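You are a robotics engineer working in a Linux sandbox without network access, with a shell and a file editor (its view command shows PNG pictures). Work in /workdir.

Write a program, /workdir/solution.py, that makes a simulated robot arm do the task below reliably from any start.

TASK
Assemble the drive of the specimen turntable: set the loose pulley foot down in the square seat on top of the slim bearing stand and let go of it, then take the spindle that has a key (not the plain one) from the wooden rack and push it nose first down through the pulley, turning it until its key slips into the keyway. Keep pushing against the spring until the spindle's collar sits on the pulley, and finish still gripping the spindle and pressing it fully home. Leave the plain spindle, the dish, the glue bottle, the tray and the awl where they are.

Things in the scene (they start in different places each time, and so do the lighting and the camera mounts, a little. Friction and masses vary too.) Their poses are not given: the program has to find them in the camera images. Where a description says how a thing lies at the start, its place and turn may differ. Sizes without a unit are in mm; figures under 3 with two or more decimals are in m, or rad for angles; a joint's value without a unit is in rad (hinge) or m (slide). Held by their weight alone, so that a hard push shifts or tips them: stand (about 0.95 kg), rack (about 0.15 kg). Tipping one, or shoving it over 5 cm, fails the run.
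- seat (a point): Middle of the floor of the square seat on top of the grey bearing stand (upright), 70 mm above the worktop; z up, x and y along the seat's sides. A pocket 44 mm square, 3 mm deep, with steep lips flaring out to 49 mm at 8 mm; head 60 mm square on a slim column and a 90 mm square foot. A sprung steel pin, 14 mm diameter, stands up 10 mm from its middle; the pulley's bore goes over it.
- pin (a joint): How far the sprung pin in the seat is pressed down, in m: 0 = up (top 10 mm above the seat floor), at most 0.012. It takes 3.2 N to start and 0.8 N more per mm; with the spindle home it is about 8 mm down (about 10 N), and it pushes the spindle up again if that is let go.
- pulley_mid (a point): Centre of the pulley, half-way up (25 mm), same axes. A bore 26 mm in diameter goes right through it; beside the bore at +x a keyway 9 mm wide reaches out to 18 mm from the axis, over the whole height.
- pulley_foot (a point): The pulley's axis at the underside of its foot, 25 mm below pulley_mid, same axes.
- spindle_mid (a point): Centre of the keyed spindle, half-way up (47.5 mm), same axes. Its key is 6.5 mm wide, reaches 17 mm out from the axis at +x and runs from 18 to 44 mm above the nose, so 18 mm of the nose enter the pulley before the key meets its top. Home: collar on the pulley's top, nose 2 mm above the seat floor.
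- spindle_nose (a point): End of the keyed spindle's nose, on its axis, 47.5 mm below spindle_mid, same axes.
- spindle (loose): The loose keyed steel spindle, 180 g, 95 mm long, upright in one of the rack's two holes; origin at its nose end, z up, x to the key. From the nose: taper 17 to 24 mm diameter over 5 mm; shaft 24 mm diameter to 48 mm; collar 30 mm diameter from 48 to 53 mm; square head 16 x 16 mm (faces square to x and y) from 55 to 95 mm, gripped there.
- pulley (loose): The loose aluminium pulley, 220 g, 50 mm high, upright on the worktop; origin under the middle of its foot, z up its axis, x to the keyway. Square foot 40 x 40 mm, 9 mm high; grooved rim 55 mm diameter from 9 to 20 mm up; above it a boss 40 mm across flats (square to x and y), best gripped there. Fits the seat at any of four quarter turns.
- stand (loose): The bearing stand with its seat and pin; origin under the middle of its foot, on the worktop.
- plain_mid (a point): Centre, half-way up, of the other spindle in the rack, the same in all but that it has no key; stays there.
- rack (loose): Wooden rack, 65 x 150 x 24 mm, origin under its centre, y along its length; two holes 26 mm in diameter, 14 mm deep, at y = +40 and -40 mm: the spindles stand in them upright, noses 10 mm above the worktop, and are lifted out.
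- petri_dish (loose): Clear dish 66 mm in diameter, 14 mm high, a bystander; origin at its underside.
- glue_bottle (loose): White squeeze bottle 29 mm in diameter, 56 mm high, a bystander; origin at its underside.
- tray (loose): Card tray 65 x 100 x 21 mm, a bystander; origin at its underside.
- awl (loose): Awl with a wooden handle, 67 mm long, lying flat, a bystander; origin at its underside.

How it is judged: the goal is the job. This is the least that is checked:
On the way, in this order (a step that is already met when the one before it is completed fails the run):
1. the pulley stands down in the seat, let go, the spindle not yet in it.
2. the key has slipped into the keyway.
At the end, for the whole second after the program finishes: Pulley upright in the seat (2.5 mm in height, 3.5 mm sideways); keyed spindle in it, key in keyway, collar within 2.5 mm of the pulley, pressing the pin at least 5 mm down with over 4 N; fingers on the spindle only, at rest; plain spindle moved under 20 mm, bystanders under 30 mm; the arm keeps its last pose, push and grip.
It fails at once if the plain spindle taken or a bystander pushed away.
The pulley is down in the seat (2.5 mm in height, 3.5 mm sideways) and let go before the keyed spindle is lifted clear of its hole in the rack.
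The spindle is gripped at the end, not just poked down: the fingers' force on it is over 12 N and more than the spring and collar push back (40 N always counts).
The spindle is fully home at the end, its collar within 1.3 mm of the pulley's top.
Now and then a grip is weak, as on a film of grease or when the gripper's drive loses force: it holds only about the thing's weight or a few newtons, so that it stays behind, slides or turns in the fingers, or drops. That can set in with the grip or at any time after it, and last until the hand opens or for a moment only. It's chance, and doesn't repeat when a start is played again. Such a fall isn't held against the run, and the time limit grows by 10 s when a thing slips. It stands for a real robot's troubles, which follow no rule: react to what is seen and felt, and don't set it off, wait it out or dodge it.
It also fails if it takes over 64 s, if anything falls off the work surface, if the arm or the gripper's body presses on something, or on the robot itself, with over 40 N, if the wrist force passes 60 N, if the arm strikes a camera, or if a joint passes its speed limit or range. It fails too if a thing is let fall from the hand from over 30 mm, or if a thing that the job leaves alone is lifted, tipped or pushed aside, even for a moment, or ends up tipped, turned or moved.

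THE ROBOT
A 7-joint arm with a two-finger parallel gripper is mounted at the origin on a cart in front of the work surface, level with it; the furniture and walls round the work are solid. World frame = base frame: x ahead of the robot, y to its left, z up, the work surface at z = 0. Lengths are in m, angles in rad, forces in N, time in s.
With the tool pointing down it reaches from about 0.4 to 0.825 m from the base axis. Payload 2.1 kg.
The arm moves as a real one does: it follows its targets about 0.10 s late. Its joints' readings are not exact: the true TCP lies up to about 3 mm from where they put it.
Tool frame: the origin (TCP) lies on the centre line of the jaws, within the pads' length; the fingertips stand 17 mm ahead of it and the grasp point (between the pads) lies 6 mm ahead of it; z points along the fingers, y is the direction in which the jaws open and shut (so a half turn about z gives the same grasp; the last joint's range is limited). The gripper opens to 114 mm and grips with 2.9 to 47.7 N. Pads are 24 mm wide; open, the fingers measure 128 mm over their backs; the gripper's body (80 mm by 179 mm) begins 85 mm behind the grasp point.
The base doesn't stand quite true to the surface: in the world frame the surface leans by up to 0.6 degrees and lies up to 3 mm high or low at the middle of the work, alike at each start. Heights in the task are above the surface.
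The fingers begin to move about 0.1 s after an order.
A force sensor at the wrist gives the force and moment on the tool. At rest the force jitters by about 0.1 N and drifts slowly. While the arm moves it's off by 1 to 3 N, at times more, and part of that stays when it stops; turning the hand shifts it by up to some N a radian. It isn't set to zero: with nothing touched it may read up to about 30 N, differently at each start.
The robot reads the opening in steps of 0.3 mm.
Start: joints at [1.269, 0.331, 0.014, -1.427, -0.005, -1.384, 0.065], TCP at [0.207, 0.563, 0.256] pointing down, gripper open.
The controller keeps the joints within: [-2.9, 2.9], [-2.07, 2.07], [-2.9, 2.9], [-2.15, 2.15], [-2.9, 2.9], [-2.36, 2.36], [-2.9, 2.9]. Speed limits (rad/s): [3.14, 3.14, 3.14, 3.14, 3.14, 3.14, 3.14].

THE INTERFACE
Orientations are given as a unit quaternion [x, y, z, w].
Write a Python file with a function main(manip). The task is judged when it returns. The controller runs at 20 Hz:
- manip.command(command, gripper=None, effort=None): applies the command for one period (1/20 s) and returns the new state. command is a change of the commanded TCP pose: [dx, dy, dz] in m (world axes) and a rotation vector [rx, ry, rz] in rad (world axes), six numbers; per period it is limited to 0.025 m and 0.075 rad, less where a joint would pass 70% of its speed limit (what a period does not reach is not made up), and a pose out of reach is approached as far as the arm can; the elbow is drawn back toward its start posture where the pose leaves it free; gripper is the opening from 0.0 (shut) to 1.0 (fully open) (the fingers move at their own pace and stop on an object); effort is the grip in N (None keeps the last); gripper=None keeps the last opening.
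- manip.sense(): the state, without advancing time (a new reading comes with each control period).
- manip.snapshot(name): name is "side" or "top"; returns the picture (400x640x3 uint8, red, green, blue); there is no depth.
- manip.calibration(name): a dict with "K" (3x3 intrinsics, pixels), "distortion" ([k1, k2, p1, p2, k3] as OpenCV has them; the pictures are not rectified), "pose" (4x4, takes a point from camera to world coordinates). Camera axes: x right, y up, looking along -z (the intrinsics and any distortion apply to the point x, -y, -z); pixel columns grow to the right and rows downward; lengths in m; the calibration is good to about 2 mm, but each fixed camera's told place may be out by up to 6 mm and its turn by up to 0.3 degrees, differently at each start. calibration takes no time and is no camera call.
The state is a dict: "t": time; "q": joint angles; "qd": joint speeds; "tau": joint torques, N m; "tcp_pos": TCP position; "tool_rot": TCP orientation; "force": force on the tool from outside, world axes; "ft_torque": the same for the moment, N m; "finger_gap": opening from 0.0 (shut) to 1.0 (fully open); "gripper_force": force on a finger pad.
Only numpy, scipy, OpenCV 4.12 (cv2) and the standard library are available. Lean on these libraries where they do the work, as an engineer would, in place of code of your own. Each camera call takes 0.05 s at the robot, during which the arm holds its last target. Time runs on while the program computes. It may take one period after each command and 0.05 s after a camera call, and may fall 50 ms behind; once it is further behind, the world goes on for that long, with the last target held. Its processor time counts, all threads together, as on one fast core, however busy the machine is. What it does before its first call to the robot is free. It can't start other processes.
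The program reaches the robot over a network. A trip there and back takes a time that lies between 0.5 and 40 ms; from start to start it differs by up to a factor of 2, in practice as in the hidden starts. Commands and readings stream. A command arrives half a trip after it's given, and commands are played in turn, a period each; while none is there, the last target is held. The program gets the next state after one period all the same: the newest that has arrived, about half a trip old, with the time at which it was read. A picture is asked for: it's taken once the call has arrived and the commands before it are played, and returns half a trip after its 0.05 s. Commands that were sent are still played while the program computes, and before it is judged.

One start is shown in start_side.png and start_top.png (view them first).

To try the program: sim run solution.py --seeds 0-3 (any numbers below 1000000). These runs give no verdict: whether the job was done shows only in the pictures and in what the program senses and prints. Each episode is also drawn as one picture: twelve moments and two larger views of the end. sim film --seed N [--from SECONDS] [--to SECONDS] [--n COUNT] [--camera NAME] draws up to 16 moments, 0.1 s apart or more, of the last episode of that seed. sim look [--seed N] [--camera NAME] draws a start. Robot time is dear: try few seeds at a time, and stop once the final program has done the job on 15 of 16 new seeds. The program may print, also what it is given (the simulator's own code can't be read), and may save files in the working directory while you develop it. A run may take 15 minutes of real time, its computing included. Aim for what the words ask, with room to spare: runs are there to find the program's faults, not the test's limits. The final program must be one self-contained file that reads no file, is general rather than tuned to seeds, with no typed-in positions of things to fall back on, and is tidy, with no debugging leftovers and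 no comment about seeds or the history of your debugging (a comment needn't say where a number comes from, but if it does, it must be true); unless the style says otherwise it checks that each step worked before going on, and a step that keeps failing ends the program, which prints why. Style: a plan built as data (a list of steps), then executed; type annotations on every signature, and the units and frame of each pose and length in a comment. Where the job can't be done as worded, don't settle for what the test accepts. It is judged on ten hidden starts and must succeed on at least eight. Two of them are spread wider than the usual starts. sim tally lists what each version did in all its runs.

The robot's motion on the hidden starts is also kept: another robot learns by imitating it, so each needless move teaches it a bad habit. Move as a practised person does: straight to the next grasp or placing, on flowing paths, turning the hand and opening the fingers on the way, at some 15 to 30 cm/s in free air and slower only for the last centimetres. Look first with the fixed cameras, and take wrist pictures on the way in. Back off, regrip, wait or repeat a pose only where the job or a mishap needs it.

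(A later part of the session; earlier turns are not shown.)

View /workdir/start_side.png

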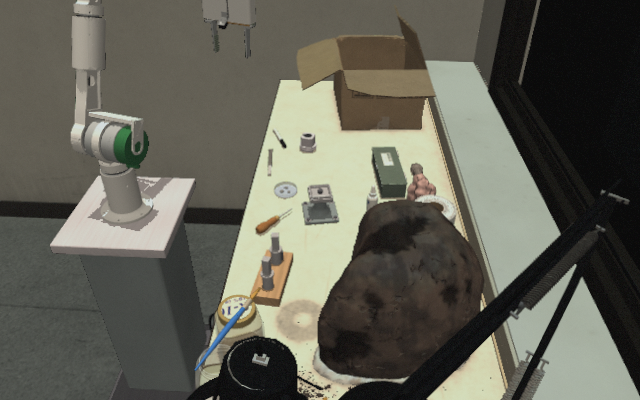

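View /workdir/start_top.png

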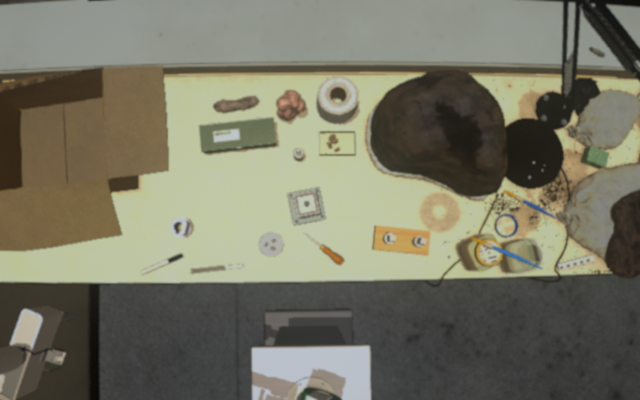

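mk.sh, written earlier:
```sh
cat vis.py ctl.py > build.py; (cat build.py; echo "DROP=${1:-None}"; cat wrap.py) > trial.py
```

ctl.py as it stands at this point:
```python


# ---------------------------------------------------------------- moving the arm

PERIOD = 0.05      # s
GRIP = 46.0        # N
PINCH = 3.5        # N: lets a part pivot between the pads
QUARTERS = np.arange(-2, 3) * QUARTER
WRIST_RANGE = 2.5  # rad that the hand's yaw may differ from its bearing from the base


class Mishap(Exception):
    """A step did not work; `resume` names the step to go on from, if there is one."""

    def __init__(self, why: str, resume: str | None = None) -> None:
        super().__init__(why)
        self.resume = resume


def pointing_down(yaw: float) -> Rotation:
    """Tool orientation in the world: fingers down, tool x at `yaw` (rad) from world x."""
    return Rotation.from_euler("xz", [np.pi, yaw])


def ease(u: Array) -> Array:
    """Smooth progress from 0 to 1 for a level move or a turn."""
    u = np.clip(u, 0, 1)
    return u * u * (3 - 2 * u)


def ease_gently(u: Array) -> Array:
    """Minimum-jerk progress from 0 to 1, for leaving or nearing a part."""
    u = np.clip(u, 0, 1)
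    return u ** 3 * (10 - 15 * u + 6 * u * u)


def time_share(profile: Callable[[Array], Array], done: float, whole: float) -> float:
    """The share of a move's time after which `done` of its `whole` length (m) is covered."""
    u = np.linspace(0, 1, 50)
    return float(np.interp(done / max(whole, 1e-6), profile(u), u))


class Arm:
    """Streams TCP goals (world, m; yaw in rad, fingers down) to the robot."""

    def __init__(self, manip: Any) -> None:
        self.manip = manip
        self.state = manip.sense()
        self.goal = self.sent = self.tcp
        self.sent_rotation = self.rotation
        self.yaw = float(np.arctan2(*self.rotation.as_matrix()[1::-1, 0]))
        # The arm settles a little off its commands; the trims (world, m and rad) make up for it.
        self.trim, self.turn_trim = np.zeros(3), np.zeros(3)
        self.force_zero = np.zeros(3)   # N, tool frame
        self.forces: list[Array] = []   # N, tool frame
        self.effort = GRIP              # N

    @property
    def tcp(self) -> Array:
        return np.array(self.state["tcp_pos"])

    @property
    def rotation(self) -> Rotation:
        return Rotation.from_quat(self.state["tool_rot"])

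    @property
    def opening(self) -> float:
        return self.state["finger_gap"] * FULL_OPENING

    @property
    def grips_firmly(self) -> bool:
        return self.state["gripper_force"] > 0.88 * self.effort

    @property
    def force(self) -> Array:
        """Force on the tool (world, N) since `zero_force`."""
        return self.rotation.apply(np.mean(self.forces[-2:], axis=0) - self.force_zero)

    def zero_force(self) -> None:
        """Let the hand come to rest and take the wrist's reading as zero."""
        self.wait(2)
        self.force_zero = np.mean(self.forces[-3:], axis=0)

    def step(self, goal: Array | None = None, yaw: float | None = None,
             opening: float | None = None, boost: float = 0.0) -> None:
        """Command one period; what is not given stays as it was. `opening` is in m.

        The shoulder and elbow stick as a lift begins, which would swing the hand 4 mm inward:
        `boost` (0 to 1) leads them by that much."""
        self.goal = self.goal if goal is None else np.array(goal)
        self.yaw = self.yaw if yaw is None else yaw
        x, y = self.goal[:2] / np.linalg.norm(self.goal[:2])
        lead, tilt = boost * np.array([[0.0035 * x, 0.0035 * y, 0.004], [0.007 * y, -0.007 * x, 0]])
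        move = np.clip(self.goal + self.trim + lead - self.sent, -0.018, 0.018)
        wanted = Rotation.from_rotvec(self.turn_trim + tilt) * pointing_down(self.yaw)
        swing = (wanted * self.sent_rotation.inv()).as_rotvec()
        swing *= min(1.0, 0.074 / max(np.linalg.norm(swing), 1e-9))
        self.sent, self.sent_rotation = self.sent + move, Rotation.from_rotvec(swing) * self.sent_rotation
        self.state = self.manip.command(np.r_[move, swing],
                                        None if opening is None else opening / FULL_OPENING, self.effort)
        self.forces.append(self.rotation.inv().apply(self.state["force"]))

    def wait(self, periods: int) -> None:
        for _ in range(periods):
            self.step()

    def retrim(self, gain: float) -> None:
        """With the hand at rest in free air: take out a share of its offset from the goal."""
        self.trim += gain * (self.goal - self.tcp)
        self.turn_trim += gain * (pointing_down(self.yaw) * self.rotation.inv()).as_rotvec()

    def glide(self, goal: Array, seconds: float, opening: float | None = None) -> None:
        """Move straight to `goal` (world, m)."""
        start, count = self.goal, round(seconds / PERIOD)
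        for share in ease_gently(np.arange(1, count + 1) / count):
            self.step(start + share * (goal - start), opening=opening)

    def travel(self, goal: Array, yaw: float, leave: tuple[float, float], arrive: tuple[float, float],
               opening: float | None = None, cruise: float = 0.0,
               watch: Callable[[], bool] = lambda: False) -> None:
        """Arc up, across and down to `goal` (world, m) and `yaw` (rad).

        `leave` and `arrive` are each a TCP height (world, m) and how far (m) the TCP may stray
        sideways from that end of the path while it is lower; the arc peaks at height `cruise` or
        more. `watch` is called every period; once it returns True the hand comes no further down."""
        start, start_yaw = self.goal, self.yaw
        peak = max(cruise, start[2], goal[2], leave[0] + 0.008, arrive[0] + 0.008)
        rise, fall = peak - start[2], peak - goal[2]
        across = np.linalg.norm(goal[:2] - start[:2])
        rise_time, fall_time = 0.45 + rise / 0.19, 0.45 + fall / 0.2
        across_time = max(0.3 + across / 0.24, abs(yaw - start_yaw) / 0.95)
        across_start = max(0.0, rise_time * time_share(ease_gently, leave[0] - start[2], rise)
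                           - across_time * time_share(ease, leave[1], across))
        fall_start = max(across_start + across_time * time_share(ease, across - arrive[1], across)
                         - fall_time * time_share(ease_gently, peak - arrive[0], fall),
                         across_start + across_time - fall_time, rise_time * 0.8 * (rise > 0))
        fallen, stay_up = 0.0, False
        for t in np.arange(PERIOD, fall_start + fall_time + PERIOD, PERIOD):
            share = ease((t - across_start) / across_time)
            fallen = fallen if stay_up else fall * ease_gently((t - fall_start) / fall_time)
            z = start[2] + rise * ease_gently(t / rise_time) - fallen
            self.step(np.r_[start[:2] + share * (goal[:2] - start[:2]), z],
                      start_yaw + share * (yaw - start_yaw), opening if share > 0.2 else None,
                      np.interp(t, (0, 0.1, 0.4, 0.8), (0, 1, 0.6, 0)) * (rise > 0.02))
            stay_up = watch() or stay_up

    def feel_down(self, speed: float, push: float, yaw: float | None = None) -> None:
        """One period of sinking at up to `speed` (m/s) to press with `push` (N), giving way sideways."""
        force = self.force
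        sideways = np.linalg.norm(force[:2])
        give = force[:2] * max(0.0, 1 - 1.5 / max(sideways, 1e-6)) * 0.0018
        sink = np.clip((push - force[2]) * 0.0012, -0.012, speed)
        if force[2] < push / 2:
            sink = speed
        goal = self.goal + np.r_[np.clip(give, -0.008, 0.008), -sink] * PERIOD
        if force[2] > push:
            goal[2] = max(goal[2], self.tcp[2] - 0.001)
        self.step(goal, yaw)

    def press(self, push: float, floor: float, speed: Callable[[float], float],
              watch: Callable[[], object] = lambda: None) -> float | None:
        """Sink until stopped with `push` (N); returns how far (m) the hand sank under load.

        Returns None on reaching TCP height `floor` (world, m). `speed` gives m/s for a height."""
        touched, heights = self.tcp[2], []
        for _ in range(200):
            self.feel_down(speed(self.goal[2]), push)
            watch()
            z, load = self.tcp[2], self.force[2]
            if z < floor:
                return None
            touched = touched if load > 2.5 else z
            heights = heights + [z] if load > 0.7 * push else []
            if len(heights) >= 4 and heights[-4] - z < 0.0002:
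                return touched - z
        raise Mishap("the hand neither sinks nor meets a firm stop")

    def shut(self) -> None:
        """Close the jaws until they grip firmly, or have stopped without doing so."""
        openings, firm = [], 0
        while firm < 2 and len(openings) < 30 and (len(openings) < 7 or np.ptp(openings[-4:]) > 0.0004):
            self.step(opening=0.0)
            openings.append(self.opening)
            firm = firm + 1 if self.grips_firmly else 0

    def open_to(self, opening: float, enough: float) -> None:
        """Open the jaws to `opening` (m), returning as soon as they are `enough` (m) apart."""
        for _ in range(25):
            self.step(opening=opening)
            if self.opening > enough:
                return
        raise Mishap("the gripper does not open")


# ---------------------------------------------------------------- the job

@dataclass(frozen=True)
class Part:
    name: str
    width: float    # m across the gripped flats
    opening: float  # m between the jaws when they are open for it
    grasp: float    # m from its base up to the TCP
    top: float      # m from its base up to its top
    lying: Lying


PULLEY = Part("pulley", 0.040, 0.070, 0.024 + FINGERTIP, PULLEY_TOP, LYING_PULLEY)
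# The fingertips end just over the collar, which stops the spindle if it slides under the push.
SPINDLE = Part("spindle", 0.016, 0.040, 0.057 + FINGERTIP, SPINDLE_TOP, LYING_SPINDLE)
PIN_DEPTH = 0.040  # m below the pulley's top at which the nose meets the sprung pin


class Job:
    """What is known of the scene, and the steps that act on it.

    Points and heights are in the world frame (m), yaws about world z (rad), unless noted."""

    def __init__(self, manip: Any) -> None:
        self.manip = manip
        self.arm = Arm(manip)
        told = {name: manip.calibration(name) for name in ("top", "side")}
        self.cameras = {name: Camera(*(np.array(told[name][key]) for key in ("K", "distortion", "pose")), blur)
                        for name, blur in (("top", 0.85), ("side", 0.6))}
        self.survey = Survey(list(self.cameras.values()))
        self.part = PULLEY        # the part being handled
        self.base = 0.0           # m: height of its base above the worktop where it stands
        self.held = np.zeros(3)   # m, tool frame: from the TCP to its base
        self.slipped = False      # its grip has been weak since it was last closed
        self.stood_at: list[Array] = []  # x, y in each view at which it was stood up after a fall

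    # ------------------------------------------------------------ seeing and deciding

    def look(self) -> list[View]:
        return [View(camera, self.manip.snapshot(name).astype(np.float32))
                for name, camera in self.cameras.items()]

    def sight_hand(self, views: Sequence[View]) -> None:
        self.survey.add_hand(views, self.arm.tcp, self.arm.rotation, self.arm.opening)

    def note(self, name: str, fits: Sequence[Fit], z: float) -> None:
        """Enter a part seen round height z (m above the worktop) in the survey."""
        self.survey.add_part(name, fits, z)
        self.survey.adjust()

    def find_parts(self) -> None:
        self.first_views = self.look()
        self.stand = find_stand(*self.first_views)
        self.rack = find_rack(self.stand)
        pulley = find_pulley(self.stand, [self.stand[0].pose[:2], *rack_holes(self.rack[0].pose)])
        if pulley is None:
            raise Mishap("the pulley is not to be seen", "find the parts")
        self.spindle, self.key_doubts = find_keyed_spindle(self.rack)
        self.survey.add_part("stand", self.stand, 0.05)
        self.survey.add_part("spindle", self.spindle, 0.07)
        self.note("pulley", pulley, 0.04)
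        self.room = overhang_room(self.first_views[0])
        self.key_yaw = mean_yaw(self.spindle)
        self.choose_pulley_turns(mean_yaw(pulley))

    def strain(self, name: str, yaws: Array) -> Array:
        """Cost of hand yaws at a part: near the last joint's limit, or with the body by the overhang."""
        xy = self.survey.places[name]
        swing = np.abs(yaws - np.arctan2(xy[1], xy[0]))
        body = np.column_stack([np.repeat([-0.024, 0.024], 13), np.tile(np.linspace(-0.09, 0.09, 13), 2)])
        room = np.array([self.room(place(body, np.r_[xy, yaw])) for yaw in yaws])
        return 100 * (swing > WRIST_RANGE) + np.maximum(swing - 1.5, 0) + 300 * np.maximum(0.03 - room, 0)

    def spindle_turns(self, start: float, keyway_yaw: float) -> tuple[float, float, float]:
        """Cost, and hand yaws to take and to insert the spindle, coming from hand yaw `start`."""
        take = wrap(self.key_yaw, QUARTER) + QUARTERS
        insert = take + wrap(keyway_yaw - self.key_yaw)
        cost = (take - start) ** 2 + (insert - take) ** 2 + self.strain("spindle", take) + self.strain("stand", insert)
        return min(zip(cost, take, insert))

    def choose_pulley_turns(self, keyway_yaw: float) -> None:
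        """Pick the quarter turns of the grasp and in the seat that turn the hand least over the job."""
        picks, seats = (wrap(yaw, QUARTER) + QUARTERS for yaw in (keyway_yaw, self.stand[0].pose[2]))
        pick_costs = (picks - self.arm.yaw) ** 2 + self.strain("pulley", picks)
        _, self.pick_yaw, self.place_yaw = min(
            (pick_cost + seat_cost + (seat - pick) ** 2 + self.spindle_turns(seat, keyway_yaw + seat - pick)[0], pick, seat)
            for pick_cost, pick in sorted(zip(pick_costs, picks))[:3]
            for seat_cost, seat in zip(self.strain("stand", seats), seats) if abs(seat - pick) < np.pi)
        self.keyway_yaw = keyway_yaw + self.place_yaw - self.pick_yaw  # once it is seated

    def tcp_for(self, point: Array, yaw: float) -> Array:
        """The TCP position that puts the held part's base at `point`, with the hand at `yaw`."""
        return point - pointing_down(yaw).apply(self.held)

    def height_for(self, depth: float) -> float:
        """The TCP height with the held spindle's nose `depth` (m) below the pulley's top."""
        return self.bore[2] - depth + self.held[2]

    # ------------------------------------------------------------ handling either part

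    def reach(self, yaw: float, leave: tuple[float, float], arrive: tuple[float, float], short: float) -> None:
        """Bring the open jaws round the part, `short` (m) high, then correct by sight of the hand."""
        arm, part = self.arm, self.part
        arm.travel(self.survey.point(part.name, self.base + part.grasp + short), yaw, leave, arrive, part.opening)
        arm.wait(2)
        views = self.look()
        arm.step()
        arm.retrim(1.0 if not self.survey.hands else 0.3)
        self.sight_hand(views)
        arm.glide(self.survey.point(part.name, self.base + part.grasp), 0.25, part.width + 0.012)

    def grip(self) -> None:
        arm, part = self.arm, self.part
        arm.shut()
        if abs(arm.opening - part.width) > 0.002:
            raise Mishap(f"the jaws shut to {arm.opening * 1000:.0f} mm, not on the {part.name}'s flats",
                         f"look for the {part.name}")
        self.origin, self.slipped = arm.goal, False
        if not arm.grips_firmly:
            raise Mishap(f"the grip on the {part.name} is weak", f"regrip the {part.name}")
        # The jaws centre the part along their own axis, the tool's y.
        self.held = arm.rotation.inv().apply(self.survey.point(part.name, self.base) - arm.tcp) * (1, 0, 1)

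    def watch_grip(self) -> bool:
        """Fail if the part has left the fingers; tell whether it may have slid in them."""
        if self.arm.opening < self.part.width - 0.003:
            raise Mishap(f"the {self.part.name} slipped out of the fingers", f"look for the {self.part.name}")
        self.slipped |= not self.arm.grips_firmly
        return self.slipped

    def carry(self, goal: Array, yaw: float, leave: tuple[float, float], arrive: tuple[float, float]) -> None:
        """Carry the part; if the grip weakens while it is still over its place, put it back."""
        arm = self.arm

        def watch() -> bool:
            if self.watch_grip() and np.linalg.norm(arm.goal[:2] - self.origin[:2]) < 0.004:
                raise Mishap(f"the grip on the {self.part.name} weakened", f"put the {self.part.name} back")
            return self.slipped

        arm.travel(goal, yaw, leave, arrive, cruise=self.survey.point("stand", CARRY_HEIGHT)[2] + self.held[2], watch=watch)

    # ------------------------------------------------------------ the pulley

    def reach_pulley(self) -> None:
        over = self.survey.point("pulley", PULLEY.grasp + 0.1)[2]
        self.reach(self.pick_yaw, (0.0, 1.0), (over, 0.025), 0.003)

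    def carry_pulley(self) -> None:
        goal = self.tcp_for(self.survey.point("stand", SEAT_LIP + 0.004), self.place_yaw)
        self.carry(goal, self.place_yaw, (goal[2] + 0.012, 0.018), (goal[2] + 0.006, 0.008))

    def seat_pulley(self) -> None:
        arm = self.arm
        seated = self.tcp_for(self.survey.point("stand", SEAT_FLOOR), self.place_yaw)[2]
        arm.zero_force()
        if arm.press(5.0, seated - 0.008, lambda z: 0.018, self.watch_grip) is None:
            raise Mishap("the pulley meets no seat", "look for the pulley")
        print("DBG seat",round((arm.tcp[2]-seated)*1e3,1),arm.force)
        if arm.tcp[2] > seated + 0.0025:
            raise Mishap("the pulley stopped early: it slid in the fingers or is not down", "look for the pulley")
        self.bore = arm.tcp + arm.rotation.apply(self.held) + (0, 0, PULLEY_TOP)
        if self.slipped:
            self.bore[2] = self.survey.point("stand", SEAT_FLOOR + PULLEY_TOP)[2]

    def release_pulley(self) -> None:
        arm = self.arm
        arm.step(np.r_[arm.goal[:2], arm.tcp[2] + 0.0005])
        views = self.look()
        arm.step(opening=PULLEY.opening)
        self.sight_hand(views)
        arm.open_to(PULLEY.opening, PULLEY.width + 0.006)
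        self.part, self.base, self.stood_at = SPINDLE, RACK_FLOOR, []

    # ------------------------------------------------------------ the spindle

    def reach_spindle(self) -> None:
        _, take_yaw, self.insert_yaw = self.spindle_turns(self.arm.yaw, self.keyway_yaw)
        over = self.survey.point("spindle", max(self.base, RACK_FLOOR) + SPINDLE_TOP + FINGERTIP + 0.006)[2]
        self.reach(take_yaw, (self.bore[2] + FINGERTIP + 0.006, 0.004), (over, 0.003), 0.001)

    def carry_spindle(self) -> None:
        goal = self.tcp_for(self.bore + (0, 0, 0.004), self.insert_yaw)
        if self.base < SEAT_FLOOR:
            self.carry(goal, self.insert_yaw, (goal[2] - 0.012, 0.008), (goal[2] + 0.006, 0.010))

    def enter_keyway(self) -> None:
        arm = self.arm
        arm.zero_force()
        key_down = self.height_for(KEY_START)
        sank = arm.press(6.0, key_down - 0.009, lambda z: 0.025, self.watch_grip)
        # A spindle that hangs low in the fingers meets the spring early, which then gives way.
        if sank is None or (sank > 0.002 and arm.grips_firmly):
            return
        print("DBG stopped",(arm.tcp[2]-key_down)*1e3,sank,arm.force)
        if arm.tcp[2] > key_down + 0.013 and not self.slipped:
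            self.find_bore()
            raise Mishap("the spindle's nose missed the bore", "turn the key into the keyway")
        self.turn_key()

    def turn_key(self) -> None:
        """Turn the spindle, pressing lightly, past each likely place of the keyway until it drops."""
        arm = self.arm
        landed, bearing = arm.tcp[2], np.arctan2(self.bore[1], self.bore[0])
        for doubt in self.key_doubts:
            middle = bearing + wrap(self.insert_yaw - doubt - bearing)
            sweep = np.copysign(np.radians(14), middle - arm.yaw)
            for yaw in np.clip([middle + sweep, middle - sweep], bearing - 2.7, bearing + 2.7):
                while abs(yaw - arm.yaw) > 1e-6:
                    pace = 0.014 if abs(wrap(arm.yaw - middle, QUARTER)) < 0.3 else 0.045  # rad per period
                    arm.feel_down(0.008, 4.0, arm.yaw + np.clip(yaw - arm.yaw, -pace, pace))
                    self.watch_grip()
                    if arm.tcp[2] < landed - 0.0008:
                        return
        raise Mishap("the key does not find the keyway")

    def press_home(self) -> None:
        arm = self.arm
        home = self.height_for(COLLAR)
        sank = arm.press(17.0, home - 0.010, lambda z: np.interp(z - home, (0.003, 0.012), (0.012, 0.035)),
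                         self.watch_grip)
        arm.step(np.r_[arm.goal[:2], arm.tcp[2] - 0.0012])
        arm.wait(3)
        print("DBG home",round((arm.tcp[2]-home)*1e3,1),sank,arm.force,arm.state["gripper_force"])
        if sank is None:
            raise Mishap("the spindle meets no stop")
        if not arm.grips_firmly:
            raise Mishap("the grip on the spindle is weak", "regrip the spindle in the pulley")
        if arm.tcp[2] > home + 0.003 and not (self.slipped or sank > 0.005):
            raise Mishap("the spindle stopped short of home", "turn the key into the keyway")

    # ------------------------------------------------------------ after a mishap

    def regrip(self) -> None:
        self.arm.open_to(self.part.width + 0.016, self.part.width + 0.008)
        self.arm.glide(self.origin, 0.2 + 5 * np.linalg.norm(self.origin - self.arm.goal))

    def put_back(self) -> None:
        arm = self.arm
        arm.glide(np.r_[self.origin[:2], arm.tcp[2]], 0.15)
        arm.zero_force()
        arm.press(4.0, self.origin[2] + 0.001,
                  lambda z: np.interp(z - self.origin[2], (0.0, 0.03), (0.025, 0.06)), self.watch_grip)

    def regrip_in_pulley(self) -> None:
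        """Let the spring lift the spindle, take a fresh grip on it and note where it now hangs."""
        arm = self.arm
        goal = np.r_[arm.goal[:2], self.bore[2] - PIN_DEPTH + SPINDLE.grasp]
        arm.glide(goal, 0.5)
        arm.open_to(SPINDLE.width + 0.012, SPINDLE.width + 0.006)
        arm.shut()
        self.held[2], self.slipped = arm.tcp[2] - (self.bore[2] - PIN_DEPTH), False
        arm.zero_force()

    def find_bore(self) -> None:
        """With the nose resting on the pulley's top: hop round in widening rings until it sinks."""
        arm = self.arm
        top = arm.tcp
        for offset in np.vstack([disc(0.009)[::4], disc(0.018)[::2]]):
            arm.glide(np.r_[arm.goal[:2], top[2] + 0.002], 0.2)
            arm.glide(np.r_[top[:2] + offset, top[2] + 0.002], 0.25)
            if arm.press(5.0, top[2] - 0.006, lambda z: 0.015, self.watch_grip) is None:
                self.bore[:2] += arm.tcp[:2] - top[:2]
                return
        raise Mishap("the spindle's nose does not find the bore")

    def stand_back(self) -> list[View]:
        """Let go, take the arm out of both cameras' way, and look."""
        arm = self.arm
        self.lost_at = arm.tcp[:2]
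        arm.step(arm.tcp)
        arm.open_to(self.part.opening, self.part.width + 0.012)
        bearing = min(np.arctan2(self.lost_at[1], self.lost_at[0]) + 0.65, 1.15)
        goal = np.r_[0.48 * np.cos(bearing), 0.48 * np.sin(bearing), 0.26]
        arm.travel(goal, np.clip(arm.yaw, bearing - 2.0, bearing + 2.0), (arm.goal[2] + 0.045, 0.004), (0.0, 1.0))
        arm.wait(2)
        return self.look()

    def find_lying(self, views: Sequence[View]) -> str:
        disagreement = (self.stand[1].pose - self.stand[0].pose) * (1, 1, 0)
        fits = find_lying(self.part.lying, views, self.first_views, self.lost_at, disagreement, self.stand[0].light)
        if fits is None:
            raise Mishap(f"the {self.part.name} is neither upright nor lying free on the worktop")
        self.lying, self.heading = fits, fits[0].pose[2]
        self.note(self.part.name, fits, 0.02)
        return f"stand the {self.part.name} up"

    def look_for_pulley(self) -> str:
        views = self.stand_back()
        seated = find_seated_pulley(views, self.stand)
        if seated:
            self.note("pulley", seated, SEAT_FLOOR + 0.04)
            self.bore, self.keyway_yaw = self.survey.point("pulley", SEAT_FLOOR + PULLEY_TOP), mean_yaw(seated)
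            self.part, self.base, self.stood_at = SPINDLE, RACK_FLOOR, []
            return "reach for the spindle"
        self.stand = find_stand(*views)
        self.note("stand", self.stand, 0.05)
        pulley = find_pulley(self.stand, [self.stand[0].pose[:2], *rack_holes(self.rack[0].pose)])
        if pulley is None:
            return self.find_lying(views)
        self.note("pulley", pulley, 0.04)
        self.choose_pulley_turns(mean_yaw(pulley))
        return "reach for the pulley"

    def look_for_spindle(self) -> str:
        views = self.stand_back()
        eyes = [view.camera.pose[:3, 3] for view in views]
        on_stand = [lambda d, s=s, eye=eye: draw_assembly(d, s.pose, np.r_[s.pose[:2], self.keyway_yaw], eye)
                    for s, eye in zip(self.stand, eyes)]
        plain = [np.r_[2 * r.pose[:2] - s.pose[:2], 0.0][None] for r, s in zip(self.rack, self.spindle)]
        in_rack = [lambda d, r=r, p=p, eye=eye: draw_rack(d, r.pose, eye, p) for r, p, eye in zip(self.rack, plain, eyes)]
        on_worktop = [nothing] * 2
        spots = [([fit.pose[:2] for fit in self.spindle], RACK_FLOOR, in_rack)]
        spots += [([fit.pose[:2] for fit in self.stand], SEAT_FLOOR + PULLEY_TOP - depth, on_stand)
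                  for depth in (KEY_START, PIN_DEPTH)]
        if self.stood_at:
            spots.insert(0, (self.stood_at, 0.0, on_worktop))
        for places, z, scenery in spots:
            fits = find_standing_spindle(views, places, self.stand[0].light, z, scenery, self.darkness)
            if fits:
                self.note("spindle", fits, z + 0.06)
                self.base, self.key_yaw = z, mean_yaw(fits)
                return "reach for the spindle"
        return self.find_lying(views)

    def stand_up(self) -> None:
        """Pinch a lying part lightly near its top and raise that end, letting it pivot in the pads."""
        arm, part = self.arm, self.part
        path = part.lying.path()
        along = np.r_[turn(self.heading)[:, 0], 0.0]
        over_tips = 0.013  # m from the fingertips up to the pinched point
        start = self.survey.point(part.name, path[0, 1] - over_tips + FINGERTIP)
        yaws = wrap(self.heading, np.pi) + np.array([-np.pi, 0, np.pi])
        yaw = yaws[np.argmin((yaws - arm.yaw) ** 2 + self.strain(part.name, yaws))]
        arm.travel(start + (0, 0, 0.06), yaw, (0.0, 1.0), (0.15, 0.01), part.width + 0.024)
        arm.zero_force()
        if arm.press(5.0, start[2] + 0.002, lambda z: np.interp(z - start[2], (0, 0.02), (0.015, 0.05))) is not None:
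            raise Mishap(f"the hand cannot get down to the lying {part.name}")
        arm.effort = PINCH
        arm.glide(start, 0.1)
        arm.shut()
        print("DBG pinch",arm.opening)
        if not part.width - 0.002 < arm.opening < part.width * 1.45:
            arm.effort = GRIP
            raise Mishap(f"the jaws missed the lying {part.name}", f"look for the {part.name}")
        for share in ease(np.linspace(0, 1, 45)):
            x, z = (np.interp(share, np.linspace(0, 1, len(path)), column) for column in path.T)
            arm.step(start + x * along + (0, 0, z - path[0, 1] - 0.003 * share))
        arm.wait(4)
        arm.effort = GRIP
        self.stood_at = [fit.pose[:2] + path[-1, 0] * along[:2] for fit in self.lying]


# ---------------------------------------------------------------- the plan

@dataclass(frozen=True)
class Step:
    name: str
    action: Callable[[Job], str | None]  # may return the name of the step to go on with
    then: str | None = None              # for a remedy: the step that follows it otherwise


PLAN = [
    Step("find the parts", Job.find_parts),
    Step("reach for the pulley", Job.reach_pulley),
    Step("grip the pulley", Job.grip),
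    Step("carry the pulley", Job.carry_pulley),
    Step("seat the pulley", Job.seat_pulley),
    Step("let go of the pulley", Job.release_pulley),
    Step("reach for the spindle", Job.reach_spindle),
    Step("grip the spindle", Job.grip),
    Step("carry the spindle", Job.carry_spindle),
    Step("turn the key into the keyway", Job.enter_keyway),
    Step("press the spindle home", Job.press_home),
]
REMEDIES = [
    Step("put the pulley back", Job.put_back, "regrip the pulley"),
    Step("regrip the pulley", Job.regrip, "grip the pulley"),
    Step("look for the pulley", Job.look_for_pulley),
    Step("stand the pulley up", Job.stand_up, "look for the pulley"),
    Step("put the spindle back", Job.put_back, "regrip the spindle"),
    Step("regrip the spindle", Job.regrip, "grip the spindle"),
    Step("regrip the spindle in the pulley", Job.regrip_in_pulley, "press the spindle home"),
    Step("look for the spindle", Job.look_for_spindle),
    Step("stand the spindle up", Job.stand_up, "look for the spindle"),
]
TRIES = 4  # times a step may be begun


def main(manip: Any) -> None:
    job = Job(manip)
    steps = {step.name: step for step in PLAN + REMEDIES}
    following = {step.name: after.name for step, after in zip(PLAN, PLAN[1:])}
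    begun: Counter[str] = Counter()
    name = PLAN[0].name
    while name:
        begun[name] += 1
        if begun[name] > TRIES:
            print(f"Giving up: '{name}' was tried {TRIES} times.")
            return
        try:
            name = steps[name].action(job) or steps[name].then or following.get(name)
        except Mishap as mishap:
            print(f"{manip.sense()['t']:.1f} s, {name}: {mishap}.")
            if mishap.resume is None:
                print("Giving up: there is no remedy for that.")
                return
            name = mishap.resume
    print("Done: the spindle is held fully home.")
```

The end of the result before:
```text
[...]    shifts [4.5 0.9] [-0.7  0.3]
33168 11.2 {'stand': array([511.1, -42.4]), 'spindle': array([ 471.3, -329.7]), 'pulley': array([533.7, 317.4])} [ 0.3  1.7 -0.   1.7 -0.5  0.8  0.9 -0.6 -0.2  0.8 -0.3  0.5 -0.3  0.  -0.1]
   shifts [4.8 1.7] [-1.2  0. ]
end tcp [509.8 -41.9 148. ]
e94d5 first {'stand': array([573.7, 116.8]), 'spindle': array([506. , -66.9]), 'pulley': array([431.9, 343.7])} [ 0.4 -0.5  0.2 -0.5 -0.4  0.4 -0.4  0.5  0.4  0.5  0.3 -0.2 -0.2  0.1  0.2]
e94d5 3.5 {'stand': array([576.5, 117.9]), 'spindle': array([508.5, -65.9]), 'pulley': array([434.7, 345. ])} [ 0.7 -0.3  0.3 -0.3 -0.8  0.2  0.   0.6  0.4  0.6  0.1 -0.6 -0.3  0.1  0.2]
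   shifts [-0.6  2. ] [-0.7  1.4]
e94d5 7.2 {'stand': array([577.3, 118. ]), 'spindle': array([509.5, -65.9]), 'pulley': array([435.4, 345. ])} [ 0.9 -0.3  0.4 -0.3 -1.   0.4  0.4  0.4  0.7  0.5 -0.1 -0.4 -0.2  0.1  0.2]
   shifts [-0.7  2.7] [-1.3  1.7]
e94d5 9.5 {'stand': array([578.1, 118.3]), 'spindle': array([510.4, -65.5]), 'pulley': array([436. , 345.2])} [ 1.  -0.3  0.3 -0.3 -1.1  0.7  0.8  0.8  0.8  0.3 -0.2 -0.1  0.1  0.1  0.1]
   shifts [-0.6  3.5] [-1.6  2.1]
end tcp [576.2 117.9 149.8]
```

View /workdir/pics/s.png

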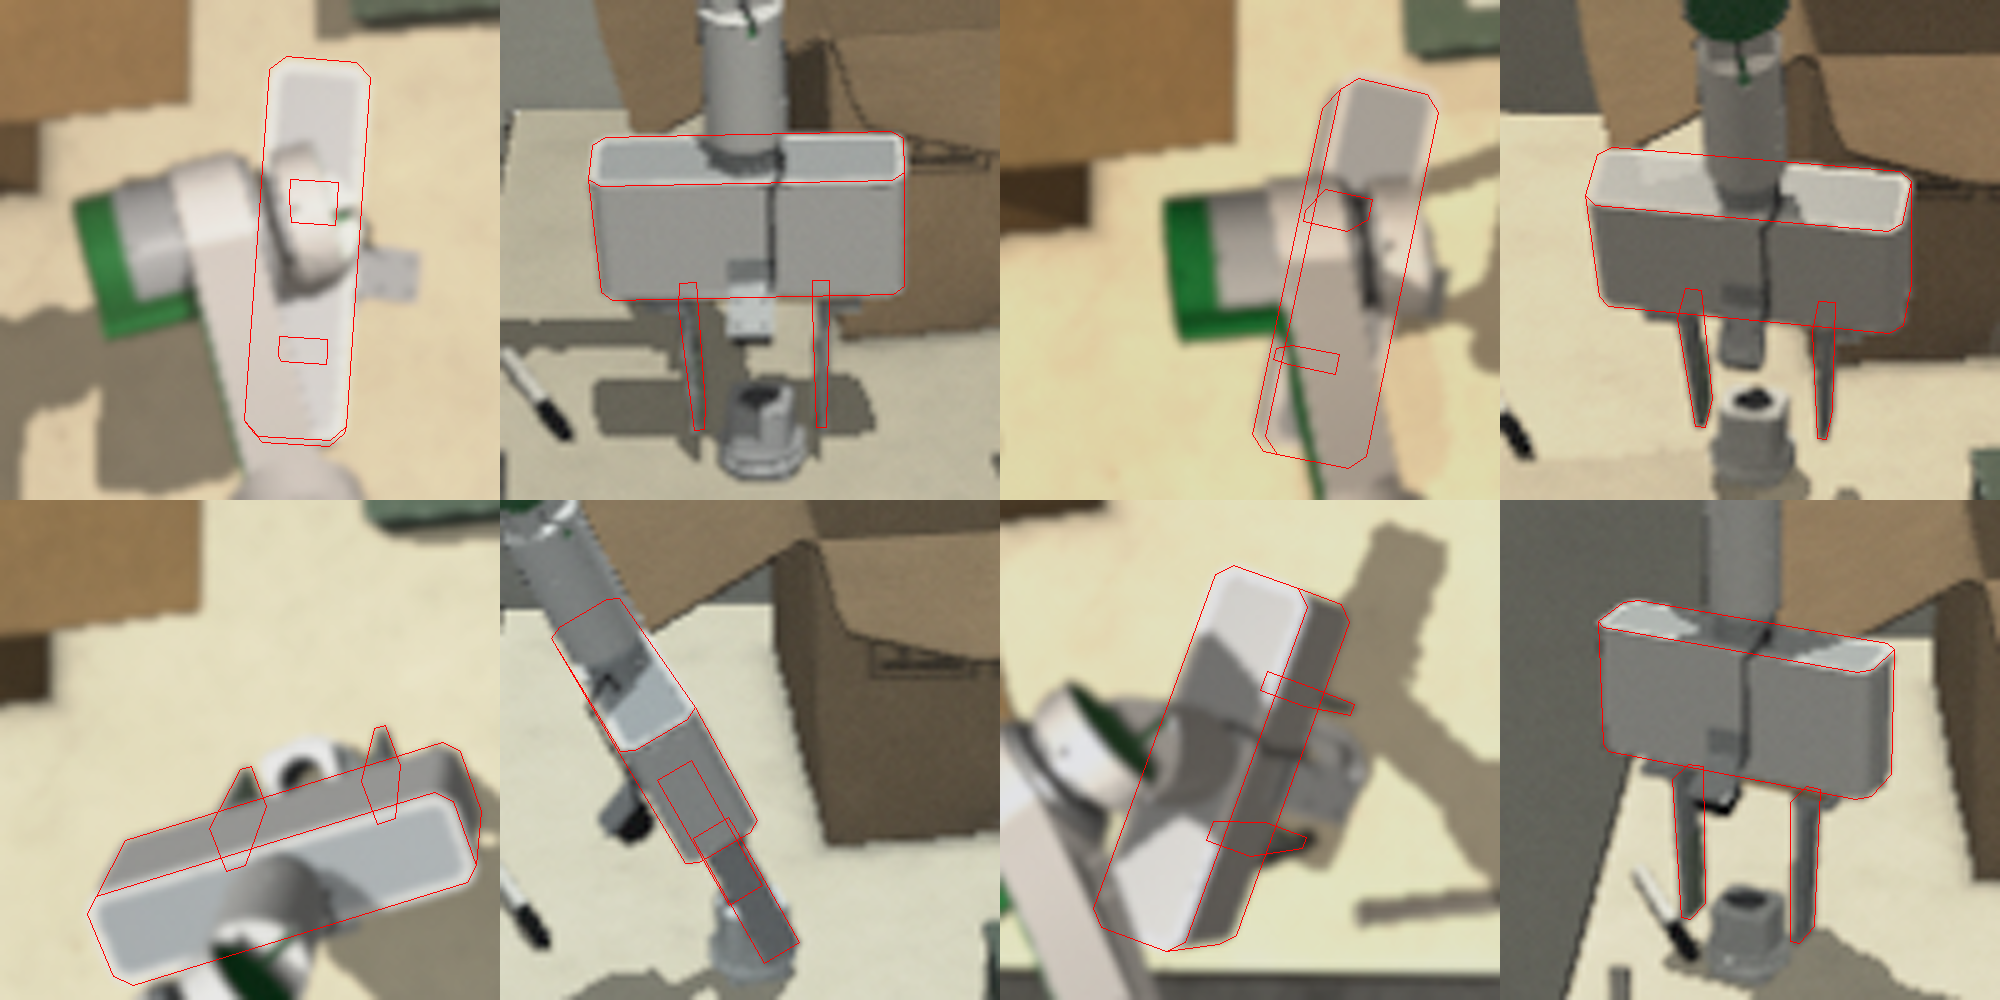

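```bash
cd /workdir && cat > t22.py <<'E'
import pickle,glob,os,numpy as np
from scipy.spatial.transform import Rotation as R
np.set_printoptions(precision=1,suppress=True,linewidth=200)
for f in sorted(glob.glob('logs/r_*'),key=os.path.getmtime)[-16:]:
    d=pickle.load(open(f,'rb'));L=d['L']
    if not L: continue
    T=np.array([s['tcp_pos'] for s in L]);C=np.cumsum([s['c'][:3] for s in L],0);O=(T-C-T[0])*1e3;t=np.array([s['t'] for s in L]);G=np.array([s['finger_gap']*114 for s in L]);F=np.array([s['gripper_force'] for s in L])
    i0=np.where(t<d['P'][2][1]['t'])[0][-1]
    held=np.where((abs(G-40)<1)&(F>40))[0];top=held[T[held,2].argmax()];i1=[i for i in held if i>top and T[i,2]<.1228]
    sp=np.where((abs(G-16)<1)&(F>40))[0]
    if not i1 or not len(sp): continue
    top=sp[T[sp,2].argmax()];i2=[i for i in sp if i>top and T[i,2]<.195]
    print(f[7:12],O[i0,:2],'seat',O[i1[0],:2]-O[i0,:2],'grip',O[held[0],:2]-O[i0,:2],'bore',O[i2[0],:2]-O[i0,:2] if i2 else None,'q7',round(max(abs(s['qd'][6]) for s in L),2))
np.set_printoptions(precision=3)
for n,a,b in(('0b54c',7.2,7.75),('1b27b',14.4,15.3)):
  L=pickle.load(open(f'logs/r_{n}.pkl','rb'))['L'];L=[s for s in L if a<s['t']<b]
  for s in L:print(round(s['t'],2),s['tcp_pos'],np.array(s['force'])-L[0]['force'],np.array(s['ft_torque'])-L[0]['ft_torque'])
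E
python t22.py
```

```text
08e2e [ 2.9 -0.6] seat [0.3 1. ] grip [-0.4  2. ] bore [1.9 0.3] q7 0.92
Traceback (most recent call last):
  File "/workdir/t22.py", line 9, in <module>
    held=np.where((abs(G-40)<1)&(F>40))[0];top=held[T[held,2].argmax()];i1=[i for i in held if i>top and T[i,2]<.1228]
                                                    ~~~~~~~~~~~~~~~~^^
ValueError: attempt to get argmax of an empty sequence
```

```bash
cd /workdir && sed -i 's/(F>40))\[0\];top=held/(F>40))[0]\n    if not len(held): continue\n    top=held/; s/\[-16:\]/[-24:]/' t22.py && python t22.py
```

```text
e67f6 [ 2.9 -0.7] seat [-0.1  1.8] grip [-1.3  0.5] bore [0.8 0.8] q7 1.84
92fe5 [ 2.9 -0.6] seat [-2.6 -2.3] grip [0.5 0.4] bore [1.9 0.2] q7 1.04
08dfe [ 2.9 -0.6] seat [0.2 2.4] grip [0.1 0.3] bore [0.8 0.8] q7 1.48
8ac0b [ 2.7 -0.2] seat [0.7 1.9] grip [-0.  -0.5] bore [1.6 0. ] q7 0.89
43a37 [ 2.9 -0.6] seat [ 0.4 -0.3] grip [0.6 0.6] bore [1.8 0.3] q7 1.12
798b2 [ 3.  -0.7] seat [-0.2  0.6] grip [-1.2  0.2] bore [-0.3 -0.1] q7 1.35
fb914 [ 3.  -0.6] seat [0.2 0.2] grip [-0.3  1.1] bore [1.3 0.9] q7 1.05
08e2e [ 2.9 -0.6] seat [0.3 1. ] grip [-0.4  2. ] bore [1.9 0.3] q7 0.92
5d086 [ 2.9 -0.8] seat [-0.1  1.4] grip [-1.   1.5] bore None q7 0.89
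18587 [ 3.1 -0.9] seat [0.3 1.7] grip [-0.8  1.3] bore None q7 0.67
b5df0 [ 2.9 -0.6] seat [-0.3  1. ] grip [-0.2  0.7] bore None q7 1.32
c8bb8 [ 3.  -0.6] seat [0.5 1.9] grip [-0.6  1.1] bore [1.4 0.2] q7 0.7
1b27b [ 2.9 -0.4] seat [-0.   0.2] grip [-0.9  1.4] bore [ 1.  -0.4] q7 1.0
e94d5 [ 3.  -0.5] seat [0.6 2.7] grip [-1.4 -0.8] bore [ 0.3 -0.1] q7 1.21
337dd [ 2.9 -0.9] seat [0.4 0.2] grip [-0.6  0.9] bore [0.3 0.6] q7 1.14
a97b8 [ 2.8 -0.4] seat [0.6 1.8] grip [0.3 0.4] bore [1.7 0.3] q7 1.95
33168 [ 2.3 -1.7] seat [1.1 2.3] grip [-0.1  1.4] bore [0.4 0.9] q7 1.79
0b54c [ 2.6 -0.7] seat [0.6 2.3] grip [-1.6  1. ] bore [0.2 0.7] q7 1.84
03ccf [ 2.7 -1. ] seat [-0.1  1.3] grip [-0.9  2.2] bore [1.2 0.8] q7 1.25
7.22 [0.503 0.008 0.126] [0. 0. 0.] [0. 0. 0.]
7.28 [0.503 0.009 0.125] [-0.041 -0.62  -0.296] [-0.003 -0.008  0.013]
7.33 [0.503 0.01  0.124] [ 0.269 -0.076  0.531] [0.014 0.004 0.007]
7.38 [0.503 0.011 0.123] [0.341 0.54  0.424] [ 0.015 -0.006 -0.006]
7.42 [0.503 0.011 0.122] [ 0.251 -0.606  3.634] [0.13  0.078 0.024]
7.47 [0.503 0.01  0.122] [ 0.561 -1.068  5.796] [0.189 0.057 0.024]
7.53 [0.502 0.01  0.122] [ 0.659 -0.254  7.364] [ 0.585 -0.023  0.   ]
7.58 [0.502 0.01  0.122] [0.646 0.3   9.334] [ 0.692 -0.015 -0.008]
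7.62 [0.503 0.01  0.121] [-0.027 -0.294 10.518] [0.566 0.038 0.009]
7.67 [0.503 0.01  0.121] [ 0.797 -0.475 10.546] [ 0.555 -0.029 -0.012]
7.72 [0.503 0.01  0.122] [ 0.455 -0.363  9.596] [ 0.594 -0.034 -0.009]
14.45 [ 0.548 -0.088  0.204] [0. 0. 0.] [0. 0. 0.]
14.5 [ 0.549 -0.087  0.202] [-0.128  0.102 -0.864] [0.006 0.024 0.006]
14.55 [ 0.55  -0.086  0.202] [ 0.024 -0.674 -0.57 ] [-0.067  0.032  0.007]
14.6 [ 0.55  -0.086  0.201] [ 0.393 -0.2   -0.857] [-0.044  0.017  0.002]
14.65 [ 0.55  -0.086  0.201] [ 0.042  0.049 -0.556] [-0.036  0.028  0.   ]
14.7 [ 0.55  -0.086  0.201] [ 0.304 -0.148 -0.199] [-0.054  0.051 -0.003]
14.75 [ 0.55  -0.086  0.201] [-0.045 -0.175  0.479] [-0.057  0.066  0.002]
14.8 [ 0.551 -0.087  0.201] [-0.124  0.167  0.764] [-0.053  0.054  0.001]
14.85 [ 0.551 -0.087  0.2  ] [-0.202 -0.141 -0.569] [-0.068 -0.004  0.003]
14.9 [ 0.551 -0.087  0.198] [-0.722  0.352 -0.823] [-0.053  0.059  0.007]
14.95 [ 0.55  -0.087  0.197] [-0.452 -0.254 -0.74 ] [-0.074  0.049 -0.001]
15.0 [ 0.55  -0.087  0.196] [-0.01  -0.106  4.386] [0.032 0.089 0.005]
15.05 [ 0.55  -0.087  0.196] [-0.102 -0.279  8.295] [0.065 0.058 0.006]
15.1 [ 0.55  -0.087  0.196] [-0.275 -0.181  9.866] [0.083 0.058 0.   ]
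15.15 [ 0.55  -0.087  0.196] [-0.363 -0.104  9.463] [ 0.067  0.042 -0.003]
15.2 [ 0.55  -0.087  0.196] [-0.104 -0.085  9.344] [ 0.063  0.037 -0.005]
15.25 [ 0.55  -0.087  0.196] [-0.023 -0.053  8.583] [ 0.046  0.041 -0.008]
```

```bash
cd /workdir && python - <<'E'
def rep(a,b):
    global s
    assert s.count(a)==1,(s.count(a),a)
    s=s.replace(a,b)
s=open('ctl.py').read()
rep('''        across_time = max(0.3 + across / 0.24, np.hypot(yaw - start_yaw, tilt - start_tilt) / 0.95)
''','''        # The last joint also undoes the base's swing, and works harder when the hand leans.
        twist = abs(yaw - start_yaw - bearing(goal) + bearing(start)) * (1 + 1.3 * max(abs(tilt), abs(start_tilt)))
        across_time = max(0.3 + across / 0.24, np.hypot(yaw - start_yaw, tilt - start_tilt) / 0.95, twist / 1.15)
'''.replace('''        twist = abs(yaw - start_yaw - bearing(goal) + bearing(start)) * (1 + 1.3 * max(abs(tilt), abs(start_tilt)))
''','''        twist = abs(yaw - start_yaw - bearing(goal) + bearing(start))
        twist *= 1 + 1.3 * max(abs(tilt), abs(start_tilt))
''').replace("/ 0.95, twist","/ 0.95,\n                          twist"))
rep('''def slant(''','''def bearing(point: Array) -> float:
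    """The direction (rad from world x) of a world point (m) from the robot's base."""
    return float(np.arctan2(point[1], point[0]))


def slant(''')
rep("abs(yaw - np.arctan2(tcp[1], tcp[0]))","abs(yaw - bearing(tcp))")
rep('''landed, bearing = arm.tcp[2], np.arctan2(self.bore[1], self.bore[0])''','''landed, ahead = arm.tcp[2], bearing(self.bore)''')
rep("bearing + wrap(self.insert_yaw - doubt - bearing)","ahead + wrap(self.insert_yaw - doubt - ahead)")
rep("bearing - 2.7, bearing + 2.7","ahead - 2.7, ahead + 2.7")
rep('''        bearing = min(np.arctan2(arm.goal[1], arm.goal[0]) + 0.75, 1.15)
        goal = np.r_[0.48 * np.cos(bearing), 0.48 * np.sin(bearing), 0.26]  # world, m
        yaw = np.clip(arm.yaw, bearing - 2.0, bearing + 2.0)
        arm.travel(goal, yaw, 0.0, Clearance(arm.goal[2] + 0.045, 0.004, True), Clearance())''','''        aside = min(bearing(arm.goal) + 0.75, 1.15)
        goal = np.r_[0.48 * np.cos(aside), 0.48 * np.sin(aside), 0.26]  # world, m
        leave = Clearance(max(arm.goal[2] + 0.045, FLAPS[0]), 0.004, True)
        arm.travel(goal, np.clip(arm.yaw, aside - 2.0, aside + 2.0), 0.0, leave, Clearance())''')
a=s.index('    def retrim');b=s.index('    def glide')
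s=s[:a]+'''    def offset(self) -> tuple[Array, Array]:
        """The move (m) and the rotation vector (rad) in the world from the hand to its goal."""
        return self.goal - self.tcp, (pointing_down(self.yaw, self.tilt) * self.rotation.inv()).as_rotvec()

    def retrim(self, gain: float) -> None:
        """With the hand at rest in free air: take out a share of its offset from the goal."""
        move, swing = self.offset()
        self.trim += gain * move
        self.turn_trim += gain * swing

    def settle(self) -> None:
        """Let the hand arrive, and make up for motion that the controller has cut short, if any."""
        self.wait(2)
        if np.any(np.linalg.norm(self.offset(), axis=1) > (0.012, 0.05)):
            self.wait(4)
            self.retrim(1.0)
            self.wait(10)

'''+s[b:]
rep('''leave, arrive, part.opening)
        arm.wait(2)''','''leave, arrive, part.opening)
        arm.settle()''')
rep('''self.place_yaw)[2]
        arm.wait(2)''','''self.place_yaw)[2]
        arm.settle()''')
rep('''        arm.wait(2)
        arm.zero_force()
        key_down''','''        arm.settle()
        arm.zero_force()
        key_down''')
rep('''SEAT_LIP + 0.004), self.place_yaw)
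''','''SEAT_LIP + 0.004), self.place_yaw)
        way = (goal - self.arm.goal)[:2]
        goal[:2] += 0.0012 * way / max(np.linalg.norm(way), 0.1)  # the arm stops about this much short
''')
rep('''        if arm.tcp[2] > seated + 0.0025:
''','''        if arm.tcp[2] > seated + 0.005 and not self.slipped:
            raise Mishap("the pulley rests on the seat's lip", "feel for the seat")
        if arm.tcp[2] > seated + 0.0025:
''')
rep('''            self.find_bore()
            raise Mishap("the spindle's nose missed the bore", "turn the key into the keyway")
''','''            raise Mishap("the spindle's nose missed the bore", "feel for the bore")
''')
a=s.index('    def find_bore');b=s.index('    def stand_back')
s=s[:a]+'''    def hop(self, offsets: Array, depth: float) -> bool:
        """Try the resting part at each of `offsets` (world x, y in m) until it sinks `depth` (m)."""
        arm = self.arm
        top = np.r_[arm.goal[:2], arm.tcp[2]]
        for offset in offsets:
            arm.glide(np.r_[arm.goal[:2], top[2] + 0.002], 0.2)
            arm.glide(np.r_[top[:2] + offset, top[2] + 0.002], 0.3)
            if arm.press(5.0, top[2] - depth, lambda z: 0.015, self.watch_grip) is None:
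                return True
        return False

    def find_seat(self) -> None:
        """With the pulley resting on a lip: try it towards each side of the seat, then each corner."""
        offsets = np.vstack([disc(0.009)[::5], box(0.008, 0.008)]) @ turn(self.place_yaw).T
        if not self.hop(offsets, 0.003):
            raise Mishap("the pulley does not find the seat")

    def find_bore(self) -> None:
        """With the nose resting on the pulley's top: try it round in widening rings."""
        landed = self.arm.tcp
        if not self.hop(np.vstack([disc(0.009)[::4], disc(0.018)[::2]]), 0.006):
            raise Mishap("the spindle's nose does not find the bore")
        self.bore[:2] += (self.arm.tcp - landed)[:2]

'''+s[b:]
rep('''    Step("look for the pulley", Job''','''    Step("feel for the seat", Job.find_seat, "seat the pulley"),
    Step("look for the pulley", Job''')
rep('''    Step("search for the keyway",''','''    Step("feel for the bore", Job.find_bore, "turn the key into the keyway"),
    Step("search for the keyway",''')
open('ctl.py','w').write(s)
E
sh mk.sh; cat > inj.py <<'E'

_m2=main
def main(manip):
    import hashlib
    name=hashlib.md5(manip.calibration('top')['pose'].tobytes()).hexdigest()[:5]
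    def patch(stepname,f):
        i=[s.name for s in PLAN].index(stepname);a=PLAN[i].action;done=[]
        def g(j):
            if not done: done.append(1);f(j);print('INJ',stepname,j.arm.state['t'])
            return a(j)
        PLAN[i]=Step(stepname,g)
    if name=='03ccf':
        def f(j): j.arm.glide(j.arm.goal+(.0065,0,0),.4)
        patch('seat the pulley',f)
    _m2(manip)
E
cat trial.py inj.py > trial2.py; sim run trial2.py --seeds 30,105,164 2>&1|grep -v drawn; python t22.py | grep q7 | tail -3
```

```text
seed 30: ran (21.52 s, 1.23 s of it while the program computed)
  peaks (forces smoothed over 0.04 s; joint_speed as a share of its limit): {'wrist_N': 13.7, 'joint_speed': 0.56}
  printed:
    log 0b54c
    DBG pulley [0.35, 0.39] [0.96, 0.8] 1.02
    DBG key [(-47, 1, 22), (31, 0, -57), (44, 1, 112)] 78 18
    DBG seat 7.1 [ 1.   -0.83  9.94]
    7.9 s, seat the pulley: the pulley rests on the seat's lip.
    DBG seat 0.0 [ 0.35 -0.19  6.66]
    DBG home -0.7 0.007664594359437338 [-0.5   1.77 15.02] 46.01077159510169
    The spring gave 7.7 mm up to the stop; pushing with 15 N, gripping with 46 N.
    Done: the spindle is held fully home.
seed 105: ran (18.94 s, 1.21 s of it while the program computed)
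  peaks (forces smoothed over 0.04 s; joint_speed as a share of its limit): {'wrist_N': 12.61, 'joint_speed': 0.63}
  printed:
    log 87af7
    DBG pulley [0.19, 0.21] [0.87, 0.88] 1.36
    DBG key [(-113, 1, 6), (23, 0, -59), (63, 1, 96)] 136 0
    DBG seat 0.3 [-0.9   0.12  8.4 ]
    DBG home -1.3 0.007836905134690958 [ 0.23  0.95 14.95] 45.8438766002655
    The spring gave 7.8 mm up to the stop; pushing with 15 N, gripping with 46 N.
    Done: the spindle is held fully home.
seed 164: ran (23.59 s, 1.12 s of it while the program computed)
  peaks (forces smoothed over 0.04 s; joint_speed as a share of its limit): {'wrist_N': 14.29, 'joint_speed': 0.4}
  printed:
    log 03ccf
    DBG pulley [0.24, 0.2] [0.91, 0.91] 1.38
    DBG key [(-31, 0, 32), (30, 0, -58), (47, 1, 104)] 78 22
    INJ seat the pulley 7.175
    DBG seat 7.5 [-0.26 -0.11  7.41]
    7.9 s, seat the pulley: the pulley rests on the seat's lip.
    DBG seat -0.4 [-1.03 -1.56 10.34]
    DBG home 6.8 0.007786466506932266 [-0.24  0.34 13.21] 46.00098252296448
    The spring gave 7.8 mm up to the stop; pushing with 13 N, gripping with 46 N.
    Done: the spindle is held fully home.
3 run
87af7 [ 2.3 -1.6] seat [1.2 1.5] grip [-0.1  2.9] bore [1.6 1.3] q7 1.93
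0b54c [ 2.6 -0.7] seat [0.6 2.3] grip [-1.6  1.3] bore [0.3 0.5] q7 1.74
03ccf [ 2.7 -1. ] seat [0.4 0.2] grip [-0.9  2.2] bore [0.2 0.5] q7 1.25
```

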